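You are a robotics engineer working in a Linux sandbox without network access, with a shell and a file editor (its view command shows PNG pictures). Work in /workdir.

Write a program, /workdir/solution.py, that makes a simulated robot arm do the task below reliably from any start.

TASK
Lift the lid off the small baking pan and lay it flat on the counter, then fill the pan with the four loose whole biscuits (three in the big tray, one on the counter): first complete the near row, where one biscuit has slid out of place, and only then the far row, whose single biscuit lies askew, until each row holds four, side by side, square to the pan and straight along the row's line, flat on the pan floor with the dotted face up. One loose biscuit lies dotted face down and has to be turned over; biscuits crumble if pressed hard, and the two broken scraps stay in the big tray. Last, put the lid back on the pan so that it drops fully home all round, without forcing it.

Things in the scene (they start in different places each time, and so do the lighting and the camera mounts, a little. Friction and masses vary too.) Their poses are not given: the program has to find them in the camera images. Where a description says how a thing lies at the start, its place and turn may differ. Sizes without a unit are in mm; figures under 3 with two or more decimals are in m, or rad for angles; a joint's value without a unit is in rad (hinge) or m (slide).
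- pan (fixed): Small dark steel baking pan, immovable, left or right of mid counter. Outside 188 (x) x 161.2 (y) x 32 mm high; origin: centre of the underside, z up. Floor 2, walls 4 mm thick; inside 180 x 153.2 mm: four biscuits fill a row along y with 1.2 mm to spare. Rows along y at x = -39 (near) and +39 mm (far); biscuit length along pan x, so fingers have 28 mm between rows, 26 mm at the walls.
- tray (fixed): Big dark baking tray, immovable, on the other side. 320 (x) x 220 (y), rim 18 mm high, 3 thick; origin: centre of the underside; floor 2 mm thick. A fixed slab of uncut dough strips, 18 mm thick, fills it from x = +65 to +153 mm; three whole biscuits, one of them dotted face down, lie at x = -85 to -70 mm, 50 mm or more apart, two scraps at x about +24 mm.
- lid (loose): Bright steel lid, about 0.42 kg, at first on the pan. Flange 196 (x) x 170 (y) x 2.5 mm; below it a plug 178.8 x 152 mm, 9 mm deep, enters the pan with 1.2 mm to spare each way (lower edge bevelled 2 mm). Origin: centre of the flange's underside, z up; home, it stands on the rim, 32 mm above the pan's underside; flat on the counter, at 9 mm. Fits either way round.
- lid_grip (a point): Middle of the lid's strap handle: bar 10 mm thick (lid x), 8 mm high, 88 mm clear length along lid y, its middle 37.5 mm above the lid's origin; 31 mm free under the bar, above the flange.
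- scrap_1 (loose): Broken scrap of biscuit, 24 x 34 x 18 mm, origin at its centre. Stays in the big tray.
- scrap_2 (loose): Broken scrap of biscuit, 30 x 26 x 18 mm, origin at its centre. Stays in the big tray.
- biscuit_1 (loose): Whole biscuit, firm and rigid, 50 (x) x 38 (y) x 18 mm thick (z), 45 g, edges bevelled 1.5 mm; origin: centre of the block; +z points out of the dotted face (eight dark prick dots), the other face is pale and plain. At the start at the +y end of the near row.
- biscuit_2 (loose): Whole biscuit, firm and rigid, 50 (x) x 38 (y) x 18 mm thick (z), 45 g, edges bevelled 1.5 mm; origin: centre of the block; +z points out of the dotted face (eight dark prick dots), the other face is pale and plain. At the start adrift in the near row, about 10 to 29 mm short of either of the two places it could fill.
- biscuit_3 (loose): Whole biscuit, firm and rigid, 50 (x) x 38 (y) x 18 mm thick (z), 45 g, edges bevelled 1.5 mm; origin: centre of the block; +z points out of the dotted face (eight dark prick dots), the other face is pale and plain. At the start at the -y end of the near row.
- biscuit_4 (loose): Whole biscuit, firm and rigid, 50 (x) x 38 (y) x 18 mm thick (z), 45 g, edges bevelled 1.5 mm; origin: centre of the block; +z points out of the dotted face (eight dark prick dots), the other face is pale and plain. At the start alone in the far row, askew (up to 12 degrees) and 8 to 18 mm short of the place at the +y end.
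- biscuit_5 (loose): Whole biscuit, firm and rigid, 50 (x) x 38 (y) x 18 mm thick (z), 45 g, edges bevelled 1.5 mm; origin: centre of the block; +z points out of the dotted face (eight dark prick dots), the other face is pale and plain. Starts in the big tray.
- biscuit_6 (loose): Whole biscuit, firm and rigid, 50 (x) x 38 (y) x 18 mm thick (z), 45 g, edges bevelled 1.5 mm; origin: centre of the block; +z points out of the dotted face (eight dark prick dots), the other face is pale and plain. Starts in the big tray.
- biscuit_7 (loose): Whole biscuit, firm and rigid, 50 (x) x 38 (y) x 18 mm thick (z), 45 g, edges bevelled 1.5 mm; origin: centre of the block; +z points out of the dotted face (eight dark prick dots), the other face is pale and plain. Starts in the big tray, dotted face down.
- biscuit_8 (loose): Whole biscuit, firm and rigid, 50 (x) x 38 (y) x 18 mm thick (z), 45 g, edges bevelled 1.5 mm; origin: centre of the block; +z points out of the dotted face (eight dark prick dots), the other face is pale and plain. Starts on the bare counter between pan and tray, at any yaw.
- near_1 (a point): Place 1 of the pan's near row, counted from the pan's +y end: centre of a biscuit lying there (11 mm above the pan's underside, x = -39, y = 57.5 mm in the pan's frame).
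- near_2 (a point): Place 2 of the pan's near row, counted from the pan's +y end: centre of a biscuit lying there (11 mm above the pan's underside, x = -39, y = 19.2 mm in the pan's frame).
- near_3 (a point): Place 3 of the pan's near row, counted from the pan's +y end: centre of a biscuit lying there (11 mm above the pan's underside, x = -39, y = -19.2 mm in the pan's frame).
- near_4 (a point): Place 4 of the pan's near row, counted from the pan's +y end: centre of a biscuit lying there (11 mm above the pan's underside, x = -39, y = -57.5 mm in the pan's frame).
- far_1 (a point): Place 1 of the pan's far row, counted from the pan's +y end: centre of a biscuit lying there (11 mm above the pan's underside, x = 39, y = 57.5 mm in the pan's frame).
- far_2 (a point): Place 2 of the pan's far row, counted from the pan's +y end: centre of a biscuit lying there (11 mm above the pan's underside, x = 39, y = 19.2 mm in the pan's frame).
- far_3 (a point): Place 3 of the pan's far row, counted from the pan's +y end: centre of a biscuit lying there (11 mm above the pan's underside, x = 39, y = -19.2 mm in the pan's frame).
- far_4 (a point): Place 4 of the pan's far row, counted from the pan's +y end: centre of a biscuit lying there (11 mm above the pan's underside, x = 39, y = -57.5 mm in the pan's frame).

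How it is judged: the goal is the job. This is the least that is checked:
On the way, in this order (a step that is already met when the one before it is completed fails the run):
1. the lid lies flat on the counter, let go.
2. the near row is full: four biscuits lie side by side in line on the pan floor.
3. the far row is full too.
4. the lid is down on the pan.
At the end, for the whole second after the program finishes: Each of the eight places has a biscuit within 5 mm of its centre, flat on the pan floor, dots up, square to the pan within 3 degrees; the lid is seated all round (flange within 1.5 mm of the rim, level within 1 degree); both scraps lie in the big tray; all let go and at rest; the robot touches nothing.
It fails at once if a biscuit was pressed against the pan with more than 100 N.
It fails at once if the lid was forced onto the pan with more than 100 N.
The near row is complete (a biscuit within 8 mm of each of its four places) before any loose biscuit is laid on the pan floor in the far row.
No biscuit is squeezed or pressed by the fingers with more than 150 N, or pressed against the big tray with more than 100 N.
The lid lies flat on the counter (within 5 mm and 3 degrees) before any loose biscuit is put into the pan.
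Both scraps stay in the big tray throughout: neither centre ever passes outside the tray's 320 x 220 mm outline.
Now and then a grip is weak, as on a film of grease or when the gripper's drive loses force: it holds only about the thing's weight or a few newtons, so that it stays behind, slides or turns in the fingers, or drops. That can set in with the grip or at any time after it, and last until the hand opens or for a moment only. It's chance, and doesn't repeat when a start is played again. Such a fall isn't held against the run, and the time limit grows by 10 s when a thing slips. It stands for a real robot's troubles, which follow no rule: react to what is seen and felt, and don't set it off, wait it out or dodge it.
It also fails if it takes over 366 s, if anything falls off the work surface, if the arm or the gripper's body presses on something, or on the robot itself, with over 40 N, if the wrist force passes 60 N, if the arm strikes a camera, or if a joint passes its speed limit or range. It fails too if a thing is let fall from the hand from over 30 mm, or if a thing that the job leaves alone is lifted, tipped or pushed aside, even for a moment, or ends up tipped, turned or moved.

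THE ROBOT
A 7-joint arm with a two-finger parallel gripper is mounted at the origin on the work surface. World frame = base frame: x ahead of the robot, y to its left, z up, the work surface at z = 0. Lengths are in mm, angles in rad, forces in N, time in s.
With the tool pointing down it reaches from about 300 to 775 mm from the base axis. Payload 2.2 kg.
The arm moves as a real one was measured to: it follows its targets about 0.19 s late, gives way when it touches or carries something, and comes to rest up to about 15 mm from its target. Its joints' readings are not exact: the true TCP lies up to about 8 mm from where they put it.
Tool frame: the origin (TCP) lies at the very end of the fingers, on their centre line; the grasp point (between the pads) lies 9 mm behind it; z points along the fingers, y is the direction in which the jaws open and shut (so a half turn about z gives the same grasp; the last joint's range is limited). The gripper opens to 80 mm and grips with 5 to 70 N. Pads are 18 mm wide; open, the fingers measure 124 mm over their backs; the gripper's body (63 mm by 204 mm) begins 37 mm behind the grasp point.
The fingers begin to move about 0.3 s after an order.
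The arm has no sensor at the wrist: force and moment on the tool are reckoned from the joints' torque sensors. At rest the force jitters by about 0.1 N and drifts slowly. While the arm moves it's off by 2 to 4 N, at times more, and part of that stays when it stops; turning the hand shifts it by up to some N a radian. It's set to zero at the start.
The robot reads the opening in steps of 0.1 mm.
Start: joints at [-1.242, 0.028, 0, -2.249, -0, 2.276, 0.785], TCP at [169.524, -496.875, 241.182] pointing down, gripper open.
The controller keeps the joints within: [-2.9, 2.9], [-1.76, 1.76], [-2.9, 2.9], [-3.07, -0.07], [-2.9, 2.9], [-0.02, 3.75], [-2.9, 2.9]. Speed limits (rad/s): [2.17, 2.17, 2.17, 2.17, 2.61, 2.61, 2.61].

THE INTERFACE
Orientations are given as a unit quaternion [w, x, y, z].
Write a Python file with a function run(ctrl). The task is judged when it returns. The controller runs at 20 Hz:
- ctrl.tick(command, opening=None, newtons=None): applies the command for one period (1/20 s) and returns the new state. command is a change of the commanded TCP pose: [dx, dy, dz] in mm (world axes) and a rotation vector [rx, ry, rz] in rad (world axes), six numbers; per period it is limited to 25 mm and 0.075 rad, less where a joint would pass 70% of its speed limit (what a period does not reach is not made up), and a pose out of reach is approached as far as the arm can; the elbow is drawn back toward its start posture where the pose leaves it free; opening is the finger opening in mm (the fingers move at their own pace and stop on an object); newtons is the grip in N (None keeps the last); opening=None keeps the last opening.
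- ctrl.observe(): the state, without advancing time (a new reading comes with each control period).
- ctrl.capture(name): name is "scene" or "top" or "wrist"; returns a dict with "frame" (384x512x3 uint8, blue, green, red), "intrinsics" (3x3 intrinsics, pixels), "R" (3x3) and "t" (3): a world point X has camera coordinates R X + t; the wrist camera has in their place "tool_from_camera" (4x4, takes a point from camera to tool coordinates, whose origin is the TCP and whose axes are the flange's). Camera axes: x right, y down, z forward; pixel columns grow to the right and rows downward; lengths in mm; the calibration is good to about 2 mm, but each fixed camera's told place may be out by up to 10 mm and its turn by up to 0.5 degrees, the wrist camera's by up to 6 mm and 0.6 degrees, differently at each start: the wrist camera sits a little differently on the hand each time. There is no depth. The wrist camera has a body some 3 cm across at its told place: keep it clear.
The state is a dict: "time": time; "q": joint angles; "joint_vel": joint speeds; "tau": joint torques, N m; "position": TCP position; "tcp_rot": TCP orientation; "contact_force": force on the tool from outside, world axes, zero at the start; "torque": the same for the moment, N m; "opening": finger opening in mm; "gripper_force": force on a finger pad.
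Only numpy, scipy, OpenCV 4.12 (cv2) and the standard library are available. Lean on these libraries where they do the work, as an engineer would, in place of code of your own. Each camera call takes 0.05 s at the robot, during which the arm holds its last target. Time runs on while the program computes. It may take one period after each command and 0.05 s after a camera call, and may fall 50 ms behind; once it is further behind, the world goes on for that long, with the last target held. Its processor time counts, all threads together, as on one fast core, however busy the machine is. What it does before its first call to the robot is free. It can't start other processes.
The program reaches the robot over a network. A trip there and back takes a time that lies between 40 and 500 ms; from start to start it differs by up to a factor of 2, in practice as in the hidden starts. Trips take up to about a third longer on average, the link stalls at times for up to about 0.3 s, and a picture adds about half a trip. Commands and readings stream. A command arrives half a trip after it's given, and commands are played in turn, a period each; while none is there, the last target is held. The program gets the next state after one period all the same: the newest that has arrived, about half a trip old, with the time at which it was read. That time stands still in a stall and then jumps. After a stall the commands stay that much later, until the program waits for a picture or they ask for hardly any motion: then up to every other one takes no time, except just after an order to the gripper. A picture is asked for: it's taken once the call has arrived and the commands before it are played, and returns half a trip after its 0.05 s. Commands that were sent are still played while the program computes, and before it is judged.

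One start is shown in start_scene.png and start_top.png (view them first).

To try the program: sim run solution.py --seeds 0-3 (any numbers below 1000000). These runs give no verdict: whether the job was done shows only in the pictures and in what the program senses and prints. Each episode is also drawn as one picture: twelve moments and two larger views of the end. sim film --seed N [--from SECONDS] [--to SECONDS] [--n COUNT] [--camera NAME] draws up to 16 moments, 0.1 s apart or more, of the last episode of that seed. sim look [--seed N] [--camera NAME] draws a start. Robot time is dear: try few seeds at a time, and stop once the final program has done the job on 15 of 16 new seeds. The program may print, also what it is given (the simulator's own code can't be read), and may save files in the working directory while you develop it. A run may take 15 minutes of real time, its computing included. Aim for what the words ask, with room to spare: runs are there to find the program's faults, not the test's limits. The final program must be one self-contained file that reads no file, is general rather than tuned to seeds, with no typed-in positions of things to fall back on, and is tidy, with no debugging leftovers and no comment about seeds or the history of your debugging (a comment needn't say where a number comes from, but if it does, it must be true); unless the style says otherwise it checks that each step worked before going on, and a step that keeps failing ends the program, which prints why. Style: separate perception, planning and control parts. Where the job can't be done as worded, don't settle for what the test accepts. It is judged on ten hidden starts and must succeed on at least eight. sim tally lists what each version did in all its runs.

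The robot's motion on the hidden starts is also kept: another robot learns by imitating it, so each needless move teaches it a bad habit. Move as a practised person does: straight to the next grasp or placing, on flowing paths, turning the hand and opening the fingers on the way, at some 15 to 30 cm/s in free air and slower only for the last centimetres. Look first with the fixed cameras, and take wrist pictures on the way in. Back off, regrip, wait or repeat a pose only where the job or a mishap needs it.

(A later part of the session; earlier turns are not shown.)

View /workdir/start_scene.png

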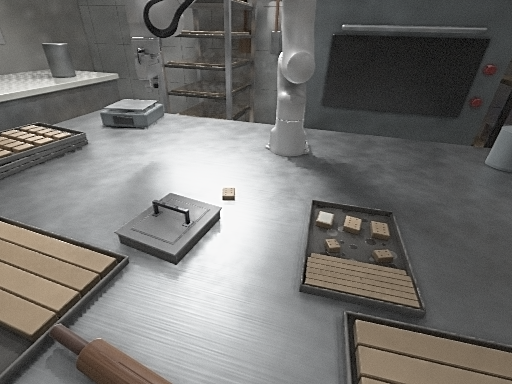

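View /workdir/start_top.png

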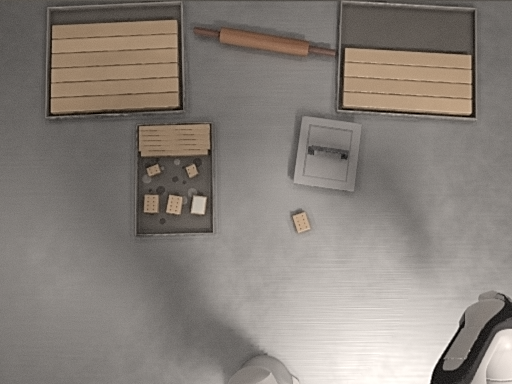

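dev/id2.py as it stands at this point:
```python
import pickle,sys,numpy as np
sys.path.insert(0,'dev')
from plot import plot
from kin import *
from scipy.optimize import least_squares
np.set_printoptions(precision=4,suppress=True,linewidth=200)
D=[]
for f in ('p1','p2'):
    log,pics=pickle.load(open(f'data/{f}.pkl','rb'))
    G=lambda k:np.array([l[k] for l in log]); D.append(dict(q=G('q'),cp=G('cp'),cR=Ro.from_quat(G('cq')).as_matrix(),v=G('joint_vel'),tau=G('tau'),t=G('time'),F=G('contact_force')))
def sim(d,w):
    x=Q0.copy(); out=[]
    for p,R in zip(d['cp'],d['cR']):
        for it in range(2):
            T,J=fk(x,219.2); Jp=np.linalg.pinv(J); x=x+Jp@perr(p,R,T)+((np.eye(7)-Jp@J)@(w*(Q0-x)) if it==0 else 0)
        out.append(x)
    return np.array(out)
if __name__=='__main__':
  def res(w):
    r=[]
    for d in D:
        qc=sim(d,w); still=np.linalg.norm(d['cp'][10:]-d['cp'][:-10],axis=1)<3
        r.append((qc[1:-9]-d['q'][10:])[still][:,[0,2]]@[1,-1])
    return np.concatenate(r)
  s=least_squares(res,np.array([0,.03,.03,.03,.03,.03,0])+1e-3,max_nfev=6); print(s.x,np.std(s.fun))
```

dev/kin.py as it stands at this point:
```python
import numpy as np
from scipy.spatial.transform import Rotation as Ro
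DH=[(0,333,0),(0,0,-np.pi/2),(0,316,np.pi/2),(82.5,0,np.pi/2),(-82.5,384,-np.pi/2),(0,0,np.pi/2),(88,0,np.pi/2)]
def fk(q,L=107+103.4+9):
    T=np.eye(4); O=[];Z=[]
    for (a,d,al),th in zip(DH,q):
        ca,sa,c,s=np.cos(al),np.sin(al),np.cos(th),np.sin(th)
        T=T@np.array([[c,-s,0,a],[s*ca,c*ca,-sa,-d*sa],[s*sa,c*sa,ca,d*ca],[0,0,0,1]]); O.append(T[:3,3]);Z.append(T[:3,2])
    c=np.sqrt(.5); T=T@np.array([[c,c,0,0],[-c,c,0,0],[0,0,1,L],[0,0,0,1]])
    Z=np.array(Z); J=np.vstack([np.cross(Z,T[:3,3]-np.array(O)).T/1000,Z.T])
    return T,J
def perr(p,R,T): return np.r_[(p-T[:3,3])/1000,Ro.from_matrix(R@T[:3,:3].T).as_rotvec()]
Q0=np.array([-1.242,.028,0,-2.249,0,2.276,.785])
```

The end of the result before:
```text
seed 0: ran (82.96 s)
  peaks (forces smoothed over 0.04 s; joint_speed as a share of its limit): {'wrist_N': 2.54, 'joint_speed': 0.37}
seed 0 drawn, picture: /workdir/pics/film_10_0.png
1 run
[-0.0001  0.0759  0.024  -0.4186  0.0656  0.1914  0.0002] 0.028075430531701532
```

```bash
cd /workdir; cat > dev/id3.py <<'E'
import sys; sys.path.insert(0,'dev')
from id2 import *
for d in D:
    d['qa']=sim(d,np.array([0,.02,.02,.02,.02,.02,0])); d['qb']=sim(d,np.array([0,.04,.04,.04,.04,.04,0]))
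    d['J']=np.array([fk(q,219.2)[1] for q in d['qa']]); d['Jm']=np.array([fk(q,219.2)[1] for q in d['q']])
    n=len(d['q']); sp=np.r_[0,np.linalg.norm(np.diff(d['cp'],axis=0),axis=1)+200*np.linalg.norm(np.diff(d['cR'],axis=0),axis=(1,2))]
    d['ok']=np.array([i>20 and sp[max(i-15,0):i+1].max()<.4 and d['F'][i,2]<4 for i in range(n)])
    if d is D[0]: d['ok'][1130:]=False
names='Kq*7 Kx Kr f*7 b*7 mix tau fz load*7'
x0=np.r_[np.log([40,30,50,25,35,25,10,400,15]),[.6,.6,.6,.6,.4,.3,.2],np.zeros(7),.5,.15,0,np.zeros(7)]
sg=np.r_[[.3]*7,.01,.5,[1]*7,[.3]*7,1,.1,3,[.02]*7]
def simp(d,X):
    P=len(X); Kq=np.exp(X[:,:7]); Kx=np.exp(X[:,[7,7,7,8,8,8]]); f=X[:,9:16]; b=X[:,16:23]; mix=X[:,23:24]; tau=X[:,24:25]; 
    q=np.tile(d['q'][0],(P,1)); out=[]; dq=np.zeros((P,7))
    for i,J in enumerate(d['J']):
        qc=d['qa'][i]*(1-mix)+d['qb'][i]*mix
        K=np.einsum('ai,pa,aj->pij',J,Kx,J)+Kq[:,:,None]*np.eye(7)
        A=K*(1+tau[:,:,None]/.05); r=np.einsum('pij,pj->pi',K,qc-q)+b+X[:,25:26]*J[2]
        ff=f+X[:,26:33]*np.abs(d['tau'][i])
        for it in range(12):
            for j in range(7):
                u=r[:,j]-(A[:,j]*dq).sum(1)+A[:,j,j]*dq[:,j]; dq[:,j]=np.sign(u)*np.maximum(abs(u)-ff[:,j],0)/A[:,j,j]
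        q=q+dq; out.append(q)
    return np.array(out)
def res(X,full=False):
    R=[]
    for d in D:
        s=simp(d,X); e=s[:-5]-d['q'][5:,None]; c=np.einsum('nai,npi->npa',d['Jm'][5:],e)*np.array([1000]*3+[57.3*2]*3)
        r=np.concatenate([c,e*60],2)[d['ok'][5:]]; R.append(r)
    R=np.concatenate(R)
    if full: return R[:,0]
    return np.c_[R.transpose(1,0,2).reshape(len(X),-1)*.3,(X-x0)/sg]
x=x0.copy()
for it in range(12):
    h=sg*.02; h[7]=.01; R=res(np.vstack([x,x+np.diag(h)])); Jc=(R[1:]-R[0]).T/h
    st=np.linalg.lstsq(Jc,-R[0],rcond=None)[0]; c=[x+a*st for a in (1,.5,.25,.1)]; cs=(res(np.array(c))**2).sum(1); x=c[np.argmin(cs)]; print(it,(R[0]**2).sum(),cs.min(),flush=True)
print(np.exp(x[:9]),'\nf',x[9:16],'\nb',x[16:23],x[23:26],x[26:]); r=res(x[None],True); print(r.std(0),r.mean(0))
plot(np.arange(len(r))*.05,[('p',r[:,:3]),('r',r[:,3:6]/2),('q',r[:,6:]/60)])
E
time python3 dev/id3.py
```

View /workdir/pics/z.png

```text
0 1427.1021940396292 151.71434043633536
1 151.71434043633536 117.20196325672512
2 117.20196325672512 114.93004613185965
3 114.93004613185965 114.14159988933032
4 114.14159988933032 113.23156670075636
5 113.23156670075636 113.12671511710766
6 113.12671511710766 113.12833685250568
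7 113.12833685250568 113.13040271274299
8 113.13040271274299 113.1329671105764
9 113.1329671105764 113.13585127219073
10 113.13585127219073 113.13875386432066
11 113.13875386432066 113.1415552217675
[ 52.3275  29.2913  62.9863  25.6891  35.6954  36.6697   9.2287 399.4486   8.3947] 
f [0.5446 0.4454 1.0201 0.862  0.8177 1.0544 0.247 ] 
b [ 0.143   0.0251 -0.1115 -0.0758 -0.0107  0.1769  0.0367] [ 0.6948  0.1379 -2.2535] [-0.0039  0.0131 -0.0005 -0.0076 -0.0001 -0.0067 -0.0006]
[0.7374 0.697  0.6195 0.2202 0.2682 0.3451 0.2403 0.1068 0.2239 0.162  0.2186 0.1882 0.3119] [-0.077  -0.0779  0.0019  0.0138  0.0252 -0.004  -0.0265 -0.0025  0.0288  0.0043  0.0003 -0.0119 -0.0018]

real	0m56.693s
user	1m0.951s
sys	0m0.112s
```

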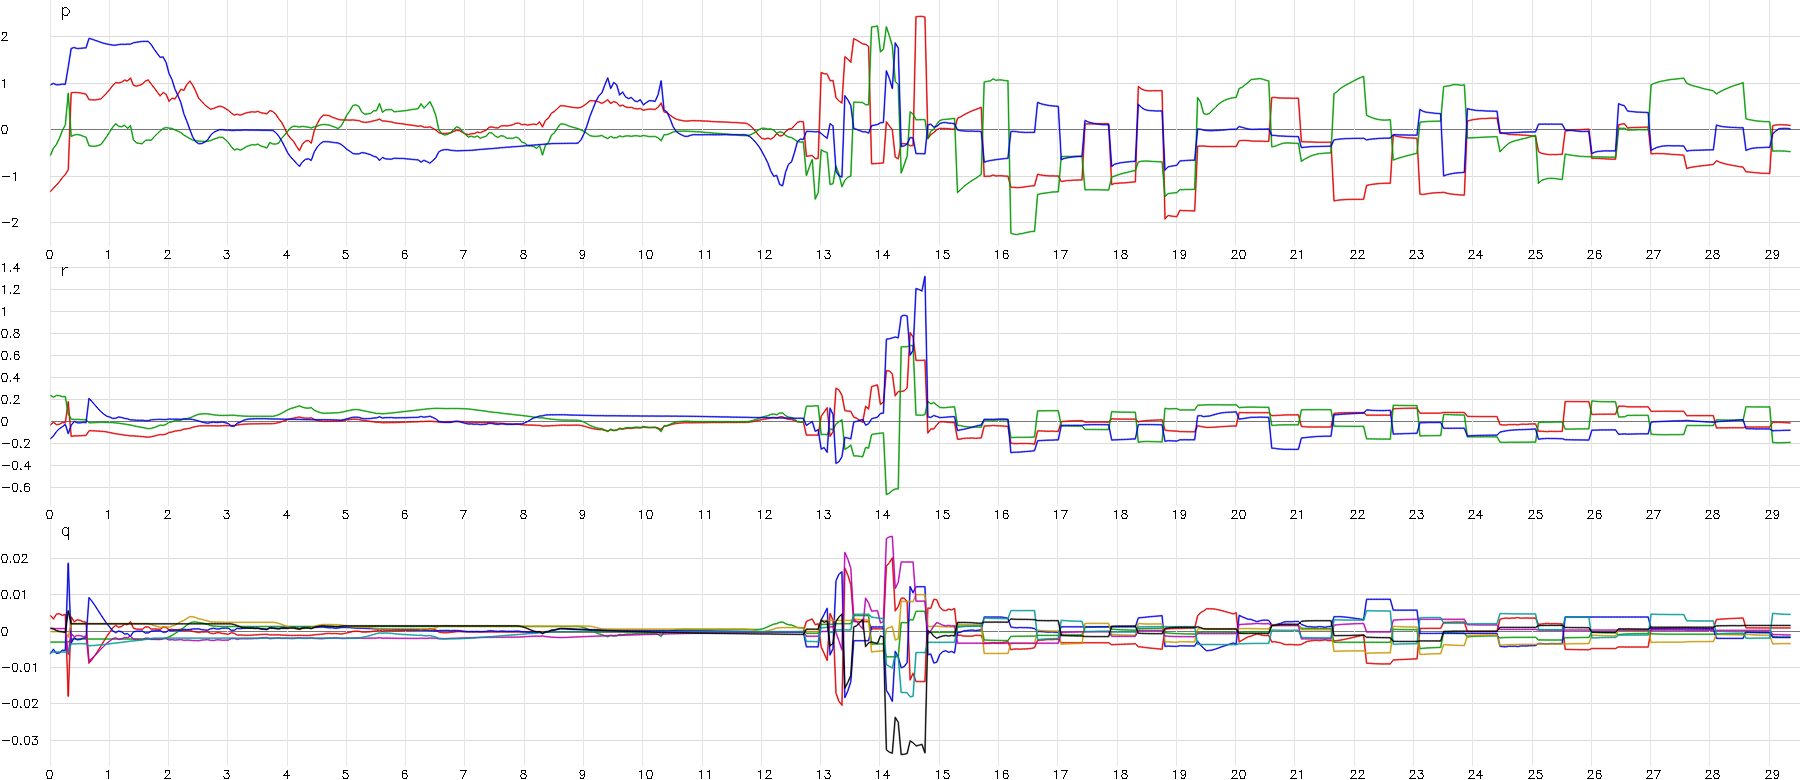

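```bash
cd /workdir; cat > dev/ba.py <<'E'
import pickle,sys,cv2,numpy as np
sys.path.insert(0,'dev')
from kin import *
from scipy.optimize import least_squares
np.set_printoptions(precision=3,suppress=True,linewidth=200)
log,pics=pickle.load(open('data/p1.pkl','rb'))
K=pics[1]['intrinsics']; E0=pics[1]['tool_from_camera']
def dots(fr):
    f=fr.astype(np.float32); g=f.mean(2)
    cl=cv2.morphologyEx(cv2.GaussianBlur(g,(0,0),.8),cv2.MORPH_CLOSE,cv2.getStructuringElement(2,(15,15)))
    d=1-cv2.GaussianBlur(g,(0,0),.8)/cl
    fb=cv2.GaussianBlur(f,(0,0),2); tan=(fb[...,2]-fb[...,0])/(fb.sum(2)+10)>.06
    n,lab,st,c=cv2.connectedComponentsWithStats(((d>.2)&tan).astype(np.uint8)); out=[]
    for i in range(1,n):
        x,y,w,h,a=st[i]
        if 6<a<130 and a>.55*w*h and max(w,h)<1.9*min(w,h):
            m=cv2.dilate((lab==i).astype(np.uint8),np.ones((3,3)))*np.maximum(d-.08,0); M=cv2.moments(m); out.append([M['m10']/M['m00'],M['m01']/M['m00']])
    return np.array(out)
def H(v): T=np.eye(4); T[:3,:3]=Ro.from_rotvec(v[3:]).as_matrix(); T[:3,3]=v[:3]; return T
obs=[]
for i,p in enumerate(pics):
    if p['name']!='wrist' or p['tag'] not in('cal','tray'): continue
    d=dots(p['frame']); T=fk(p['after']['q'],219.2)[0]@E0
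    r=(T[:3,:3]@np.linalg.inv(K)@np.c_[d,np.ones(len(d))].T).T; P=T[:3,3]+r*((18-T[2,3])/r[:,2])[:,None]
    m=np.linalg.norm(P[:,:2]-[545,-40],axis=1)<35
    print(i,len(d),m.sum(),P[m].mean(0) if m.any() else '')
    if m.sum()==8:
        Q=P[m,:2]-P[m,:2].mean(0); u=np.linalg.svd(Q)[2][0]; u*=np.sign(u[0]); L=Q@np.array([u,[-u[1],u[0]]]).T
        o=np.argsort(L[:,0]+100*np.sign(L[:,1])); obs.append((p,d[m][o],np.arctan2(u[1],u[0])))
def pat(a,b): return np.array([[x*a,y*b,9] for y in(-.5,.5) for x in(-1.5,-.5,.5,1.5)])
def proj(T,P): c=(np.linalg.inv(T)@np.c_[P,np.ones(len(P))].T)[:3]; u=K@c; return (u[:2]/u[2]).T
def res(x):
    B=H(np.r_[x[13:15],9,0,0,x[15]]); P=pat(*x[16:18])@B[:3,:3].T+B[:3,3]
    r=[(proj(fk(p['after']['q']+x[6:13],219.2)[0]@E0@H(x[:6]),P)-d).ravel()/.2 for p,d,_ in obs]
    return np.concatenate(r+[x[:3]/4,x[3:6]/.006,x[6:13]/.004])
s=least_squares(res,np.r_[np.zeros(13),545,-40,obs[0][2],11,16],x_scale='jac'); x=s.x
sd=np.sqrt(np.diag(np.linalg.inv(s.jac.T@s.jac)))
print(x[:3],np.degrees(x[3:6]),np.degrees(x[6:13]),x[13:]); print(sd[:3],np.degrees(sd[3:13]),sd[13:]); r=s.fun[:-13].reshape(-1,8,2)*.2; print(r.mean(1),r.std(1))
E=E0@H(x[:6]); print(E); pickle.dump((E,x[6:13]),open('data/cal0.pkl','wb'))
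E
python3 dev/ba.py
```

```text
5 9 8 [544.335 -52.693  18.   ]
6 17 9 [539.139 -49.323  18.   ]
7 8 8 [541.432 -43.03   18.   ]
8 8 8 [534.572 -39.174  18.   ]
9 14 8 [534.316 -51.047  18.   ]
10 22 8 [541.294 -52.651  18.   ]
11 8 8 [548.956 -48.851  18.   ]
12 10 8 [545.002 -53.569  18.   ]
13 25 0 
14 21 0 
[ -2.878  -8.455 -21.273] [-3.757  1.69   4.685] [ 0.     3.159 -1.215  1.926  2.455 -3.955  1.688] [527.25  -56.805  -0.917  11.031  17.447]
[0.364 0.432 0.356] [0.107 0.104 0.203 0.229 0.042 0.047 0.048 0.031 0.044 0.195] [0.473 2.166 0.005 0.041 0.063]
[[ 1.239 -0.3  ]
 [ 2.66   2.044]
 [-1.071 -0.07 ]
 [-0.288 -1.852]
 [-0.302 -0.461]
 [-1.446  2.52 ]
 [-0.635 -1.605]] [[ 0.307  1.025]
 [11.068 20.574]
 [ 8.394  7.558]
 [ 0.639  1.629]
 [ 0.684  0.893]
 [ 0.963  0.976]
 [ 0.582  1.743]]
[[  -0.065   -0.91    -0.41    90.708]
 [   0.996   -0.083    0.025  -17.589]
 [  -0.057   -0.407    0.912 -110.926]
 [   0.       0.       0.       1.   ]]
```

```bash
cd /workdir; python3 - <<'E'
s=open('dev/ba.py').read()
s=s.replace("if m.sum()==8:","m&=np.linalg.norm(P[:,:2]-P[m,:2].mean(0),axis=1)<21 if m.any() else m\n    if m.sum()==8 and i not in (8,9):")
s=s.replace("print(i,len(d)","v=cv2.resize(p['frame'],None,fx=1.5,fy=1.5); [cv2.circle(v,tuple((x*1.5).astype(int)),6,(0,0,255)) for x in d]; VV.append(v); print(i,len(d)").replace("obs=[]","obs=[];VV=[]")
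s=s.replace("def pat","cv2.imwrite('pics/z.png',np.vstack([np.hstack(VV[i:i+2]) for i in (1,3,8)]))\ndef pat")
open('dev/ba.py','w').write(s)
E
python3 dev/ba.py
```

View /workdir/pics/z.png

```text
5 9 8 [544.335 -52.693  18.   ]
6 17 9 [539.139 -49.323  18.   ]
7 8 8 [541.432 -43.03   18.   ]
8 8 8 [534.572 -39.174  18.   ]
9 14 8 [534.316 -51.047  18.   ]
10 22 8 [541.294 -52.651  18.   ]
11 8 8 [548.956 -48.851  18.   ]
12 10 8 [545.002 -53.569  18.   ]
13 25 0 
14 21 0 
[-2.719 -3.203  1.2  ] [ 0.377  0.521 -0.129] [-0.     0.172  0.472 -0.251  0.497 -0.462 -0.144] [537.471 -39.3    -0.785  10.989  16.016]
[0.549 0.828 1.092] [0.199 0.165 0.294 0.229 0.137 0.122 0.201 0.159 0.123 0.215] [2.039 2.483 0.007 0.093 0.117]
[[-0.    -0.006]
 [ 0.014 -0.008]
 [-0.    -0.002]
 [-0.01   0.011]] [[0.039 0.045]
 [0.041 0.032]
 [0.03  0.075]
 [0.047 0.031]]
[[  0.005  -0.94   -0.342  77.951]
 [  1.      0.002   0.008 -17.46 ]
 [ -0.007  -0.342   0.939 -91.695]
 [  0.      0.      0.      1.   ]]
```

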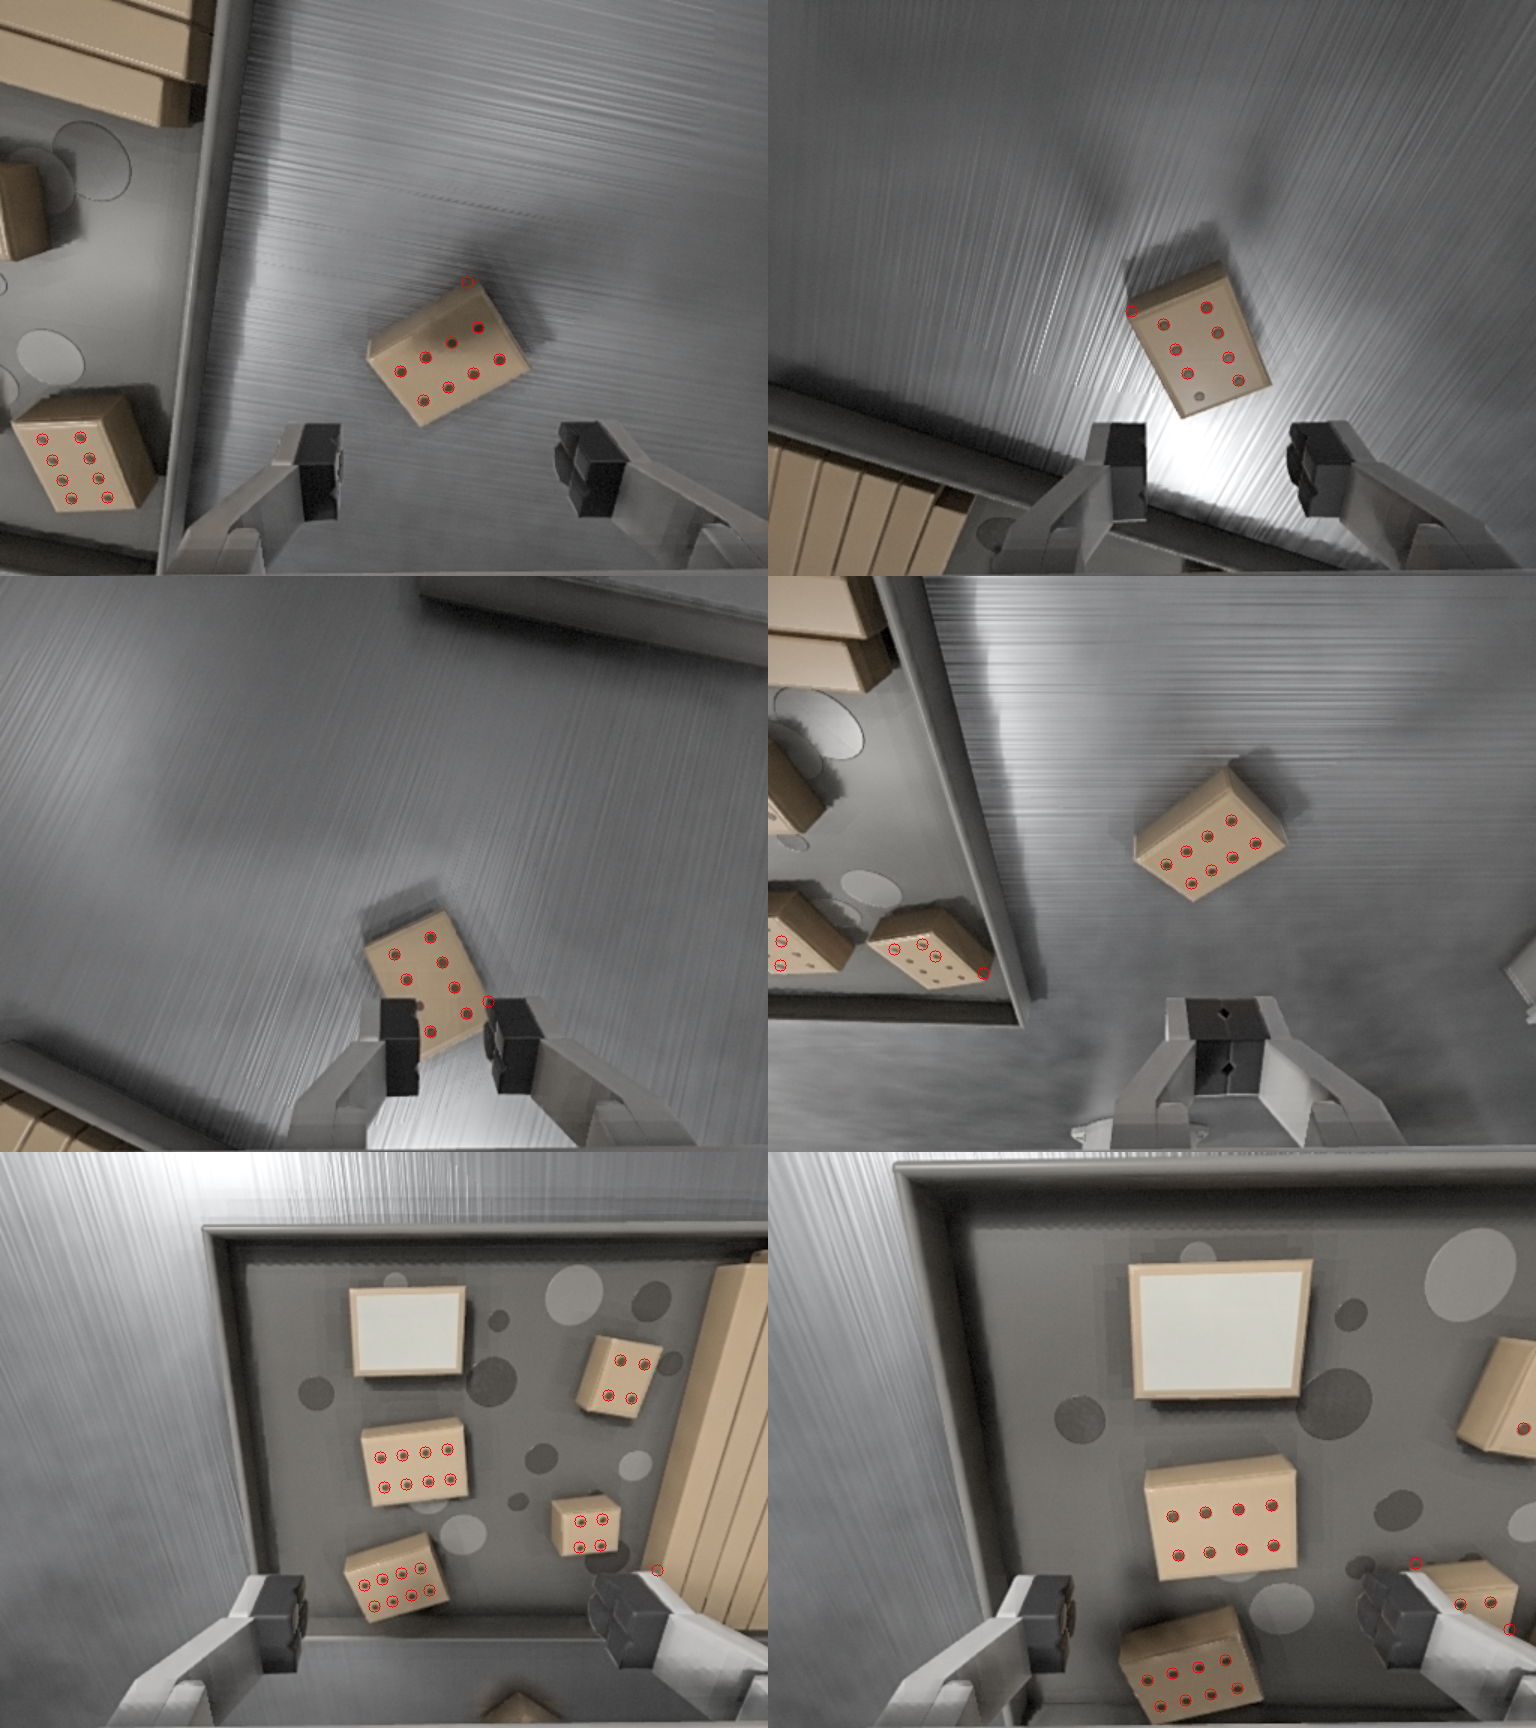

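```bash
cd /workdir; cat >> dev/ba.py <<'E'
print('---')
views=[(p,dots(p['frame'])) for p in pics[5:13]]
for thr in (9,3):
    B=H(np.r_[x[13:15],9,0,0,x[15]]); P=pat(11,16)@B[:3,:3].T+B[:3,3]; ob=[]
    for p,d in views:
        u=proj(fk(p['after']['q']+x[6:13],219.2)[0]@E0@H(x[:6]),P); D=np.linalg.norm(u[:,None]-d[None],axis=2); m=D.min(1)<thr; ob.append((p,m,d[D.argmin(1)][m]))
    def res(x):
        B=H(np.r_[x[13:15],9+x[18],0,0,x[15]]); P=pat(*x[16:18])@B[:3,:3].T+B[:3,3]
        r=[(proj(fk(p['after']['q']+x[6:13],219.2)[0]@E0@H(x[:6]),P[m])-d).ravel()/.1 for p,m,d in ob]
        return np.concatenate(r+[x[:3]/4,x[3:6]/.006,x[6:13]/.005,x[18:]/.2])
    s=least_squares(res,np.r_[x[:18],0],x_scale='jac',loss='soft_l1'); x=s.x; sd=np.sqrt(np.diag(np.linalg.inv(s.jac.T@s.jac)))
    print([m.sum() for _,m,_ in ob],np.std(s.fun)*.1); print(x[:3],np.degrees(x[3:6]),np.degrees(x[6:13]),x[13:]); print(sd[:3],np.degrees(sd[3:13]),sd[13:])
E=E0@H(x[:6]); print(E); pickle.dump((E,x[6:13]),open('data/cal0.pkl','wb'))
def rect(fr,T,o,ex,ey,w,h,s):
    M=np.linalg.inv(T); Hm=K@np.c_[M[:3,:3]@ex/s,M[:3,:3]@ey/s,M[:3,:3]@o+M[:3,3]]
    return cv2.warpPerspective(fr,Hm,(int(w*s),int(h*s)),flags=cv2.INTER_CUBIC|cv2.WARP_INVERSE_MAP)
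ims=[]
for i in (11,6,10,9):
    p=pics[i]; fr=(255*(p['frame']/255.)**.6).astype(np.uint8); g=p['after']['opening']/2
    v=cv2.resize(fr[260:384,60:512],None,fx=4,fy=4,interpolation=cv2.INTER_CUBIC)
    for sg in(-1,1):
        C=np.array([[a,sg*(g+b),c] for a in(-8.75,8.75) for b in (0,10) for c in (0,-18)]); u=(proj(E,C)+.5-[60,260])*4
        for a in range(8):
            for b in (1,2,4): cv2.line(v,tuple(u[a].astype(int)),tuple(u[a^b].astype(int)),(0,0,255))
    ims.append(v)
cv2.imwrite('pics/z.png',np.vstack(ims))
p=pics[3]; T=fk(p['after']['q']+x[6:13],219.2)[0]@E
cv2.imwrite('pics/z2.png',rect(p['frame'],T,np.array([400,-200,34.5]),np.array([1,0,0]),np.array([0,-1,0]),250,250,5))
E
python3 dev/ba.py | sed -n '/---/,$p'
```

View /workdir/pics/z.png

View /workdir/pics/z2.png

```text
---
[np.int64(8), np.int64(8), np.int64(7), np.int64(7), np.int64(8), np.int64(8), np.int64(8), np.int64(8)] 0.19568540266720155
[-3.956 -4.088  0.828] [-0.048  0.803 -0.252] [-0.     0.474  0.07   0.294  0.925 -0.718 -0.362] [539.34  -43.648  -0.793  11.049  16.075   0.308]
[0.561 0.359 0.238] [0.097 0.148 0.366 0.286 0.051 0.038 0.06  0.044 0.036 0.398] [0.462 2.732 0.006 0.032 0.048 0.325]
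[np.int64(8), np.int64(8), np.int64(7), np.int64(7), np.int64(8), np.int64(8), np.int64(8), np.int64(8)] 0.19568533795992202
[-3.956 -4.088  0.828] [-0.048  0.803 -0.253] [-0.     0.474  0.07   0.294  0.925 -0.718 -0.362] [539.34  -43.648  -0.793  11.049  16.075   0.308]
[0.561 0.359 0.238] [0.097 0.148 0.366 0.286 0.051 0.038 0.06  0.044 0.036 0.398] [0.462 2.732 0.006 0.032 0.048 0.325]
[[  0.009  -0.937  -0.349  78.911]
 [  1.      0.004   0.013 -18.696]
 [ -0.01   -0.349   0.937 -91.736]
 [  0.      0.      0.      1.   ]]
```

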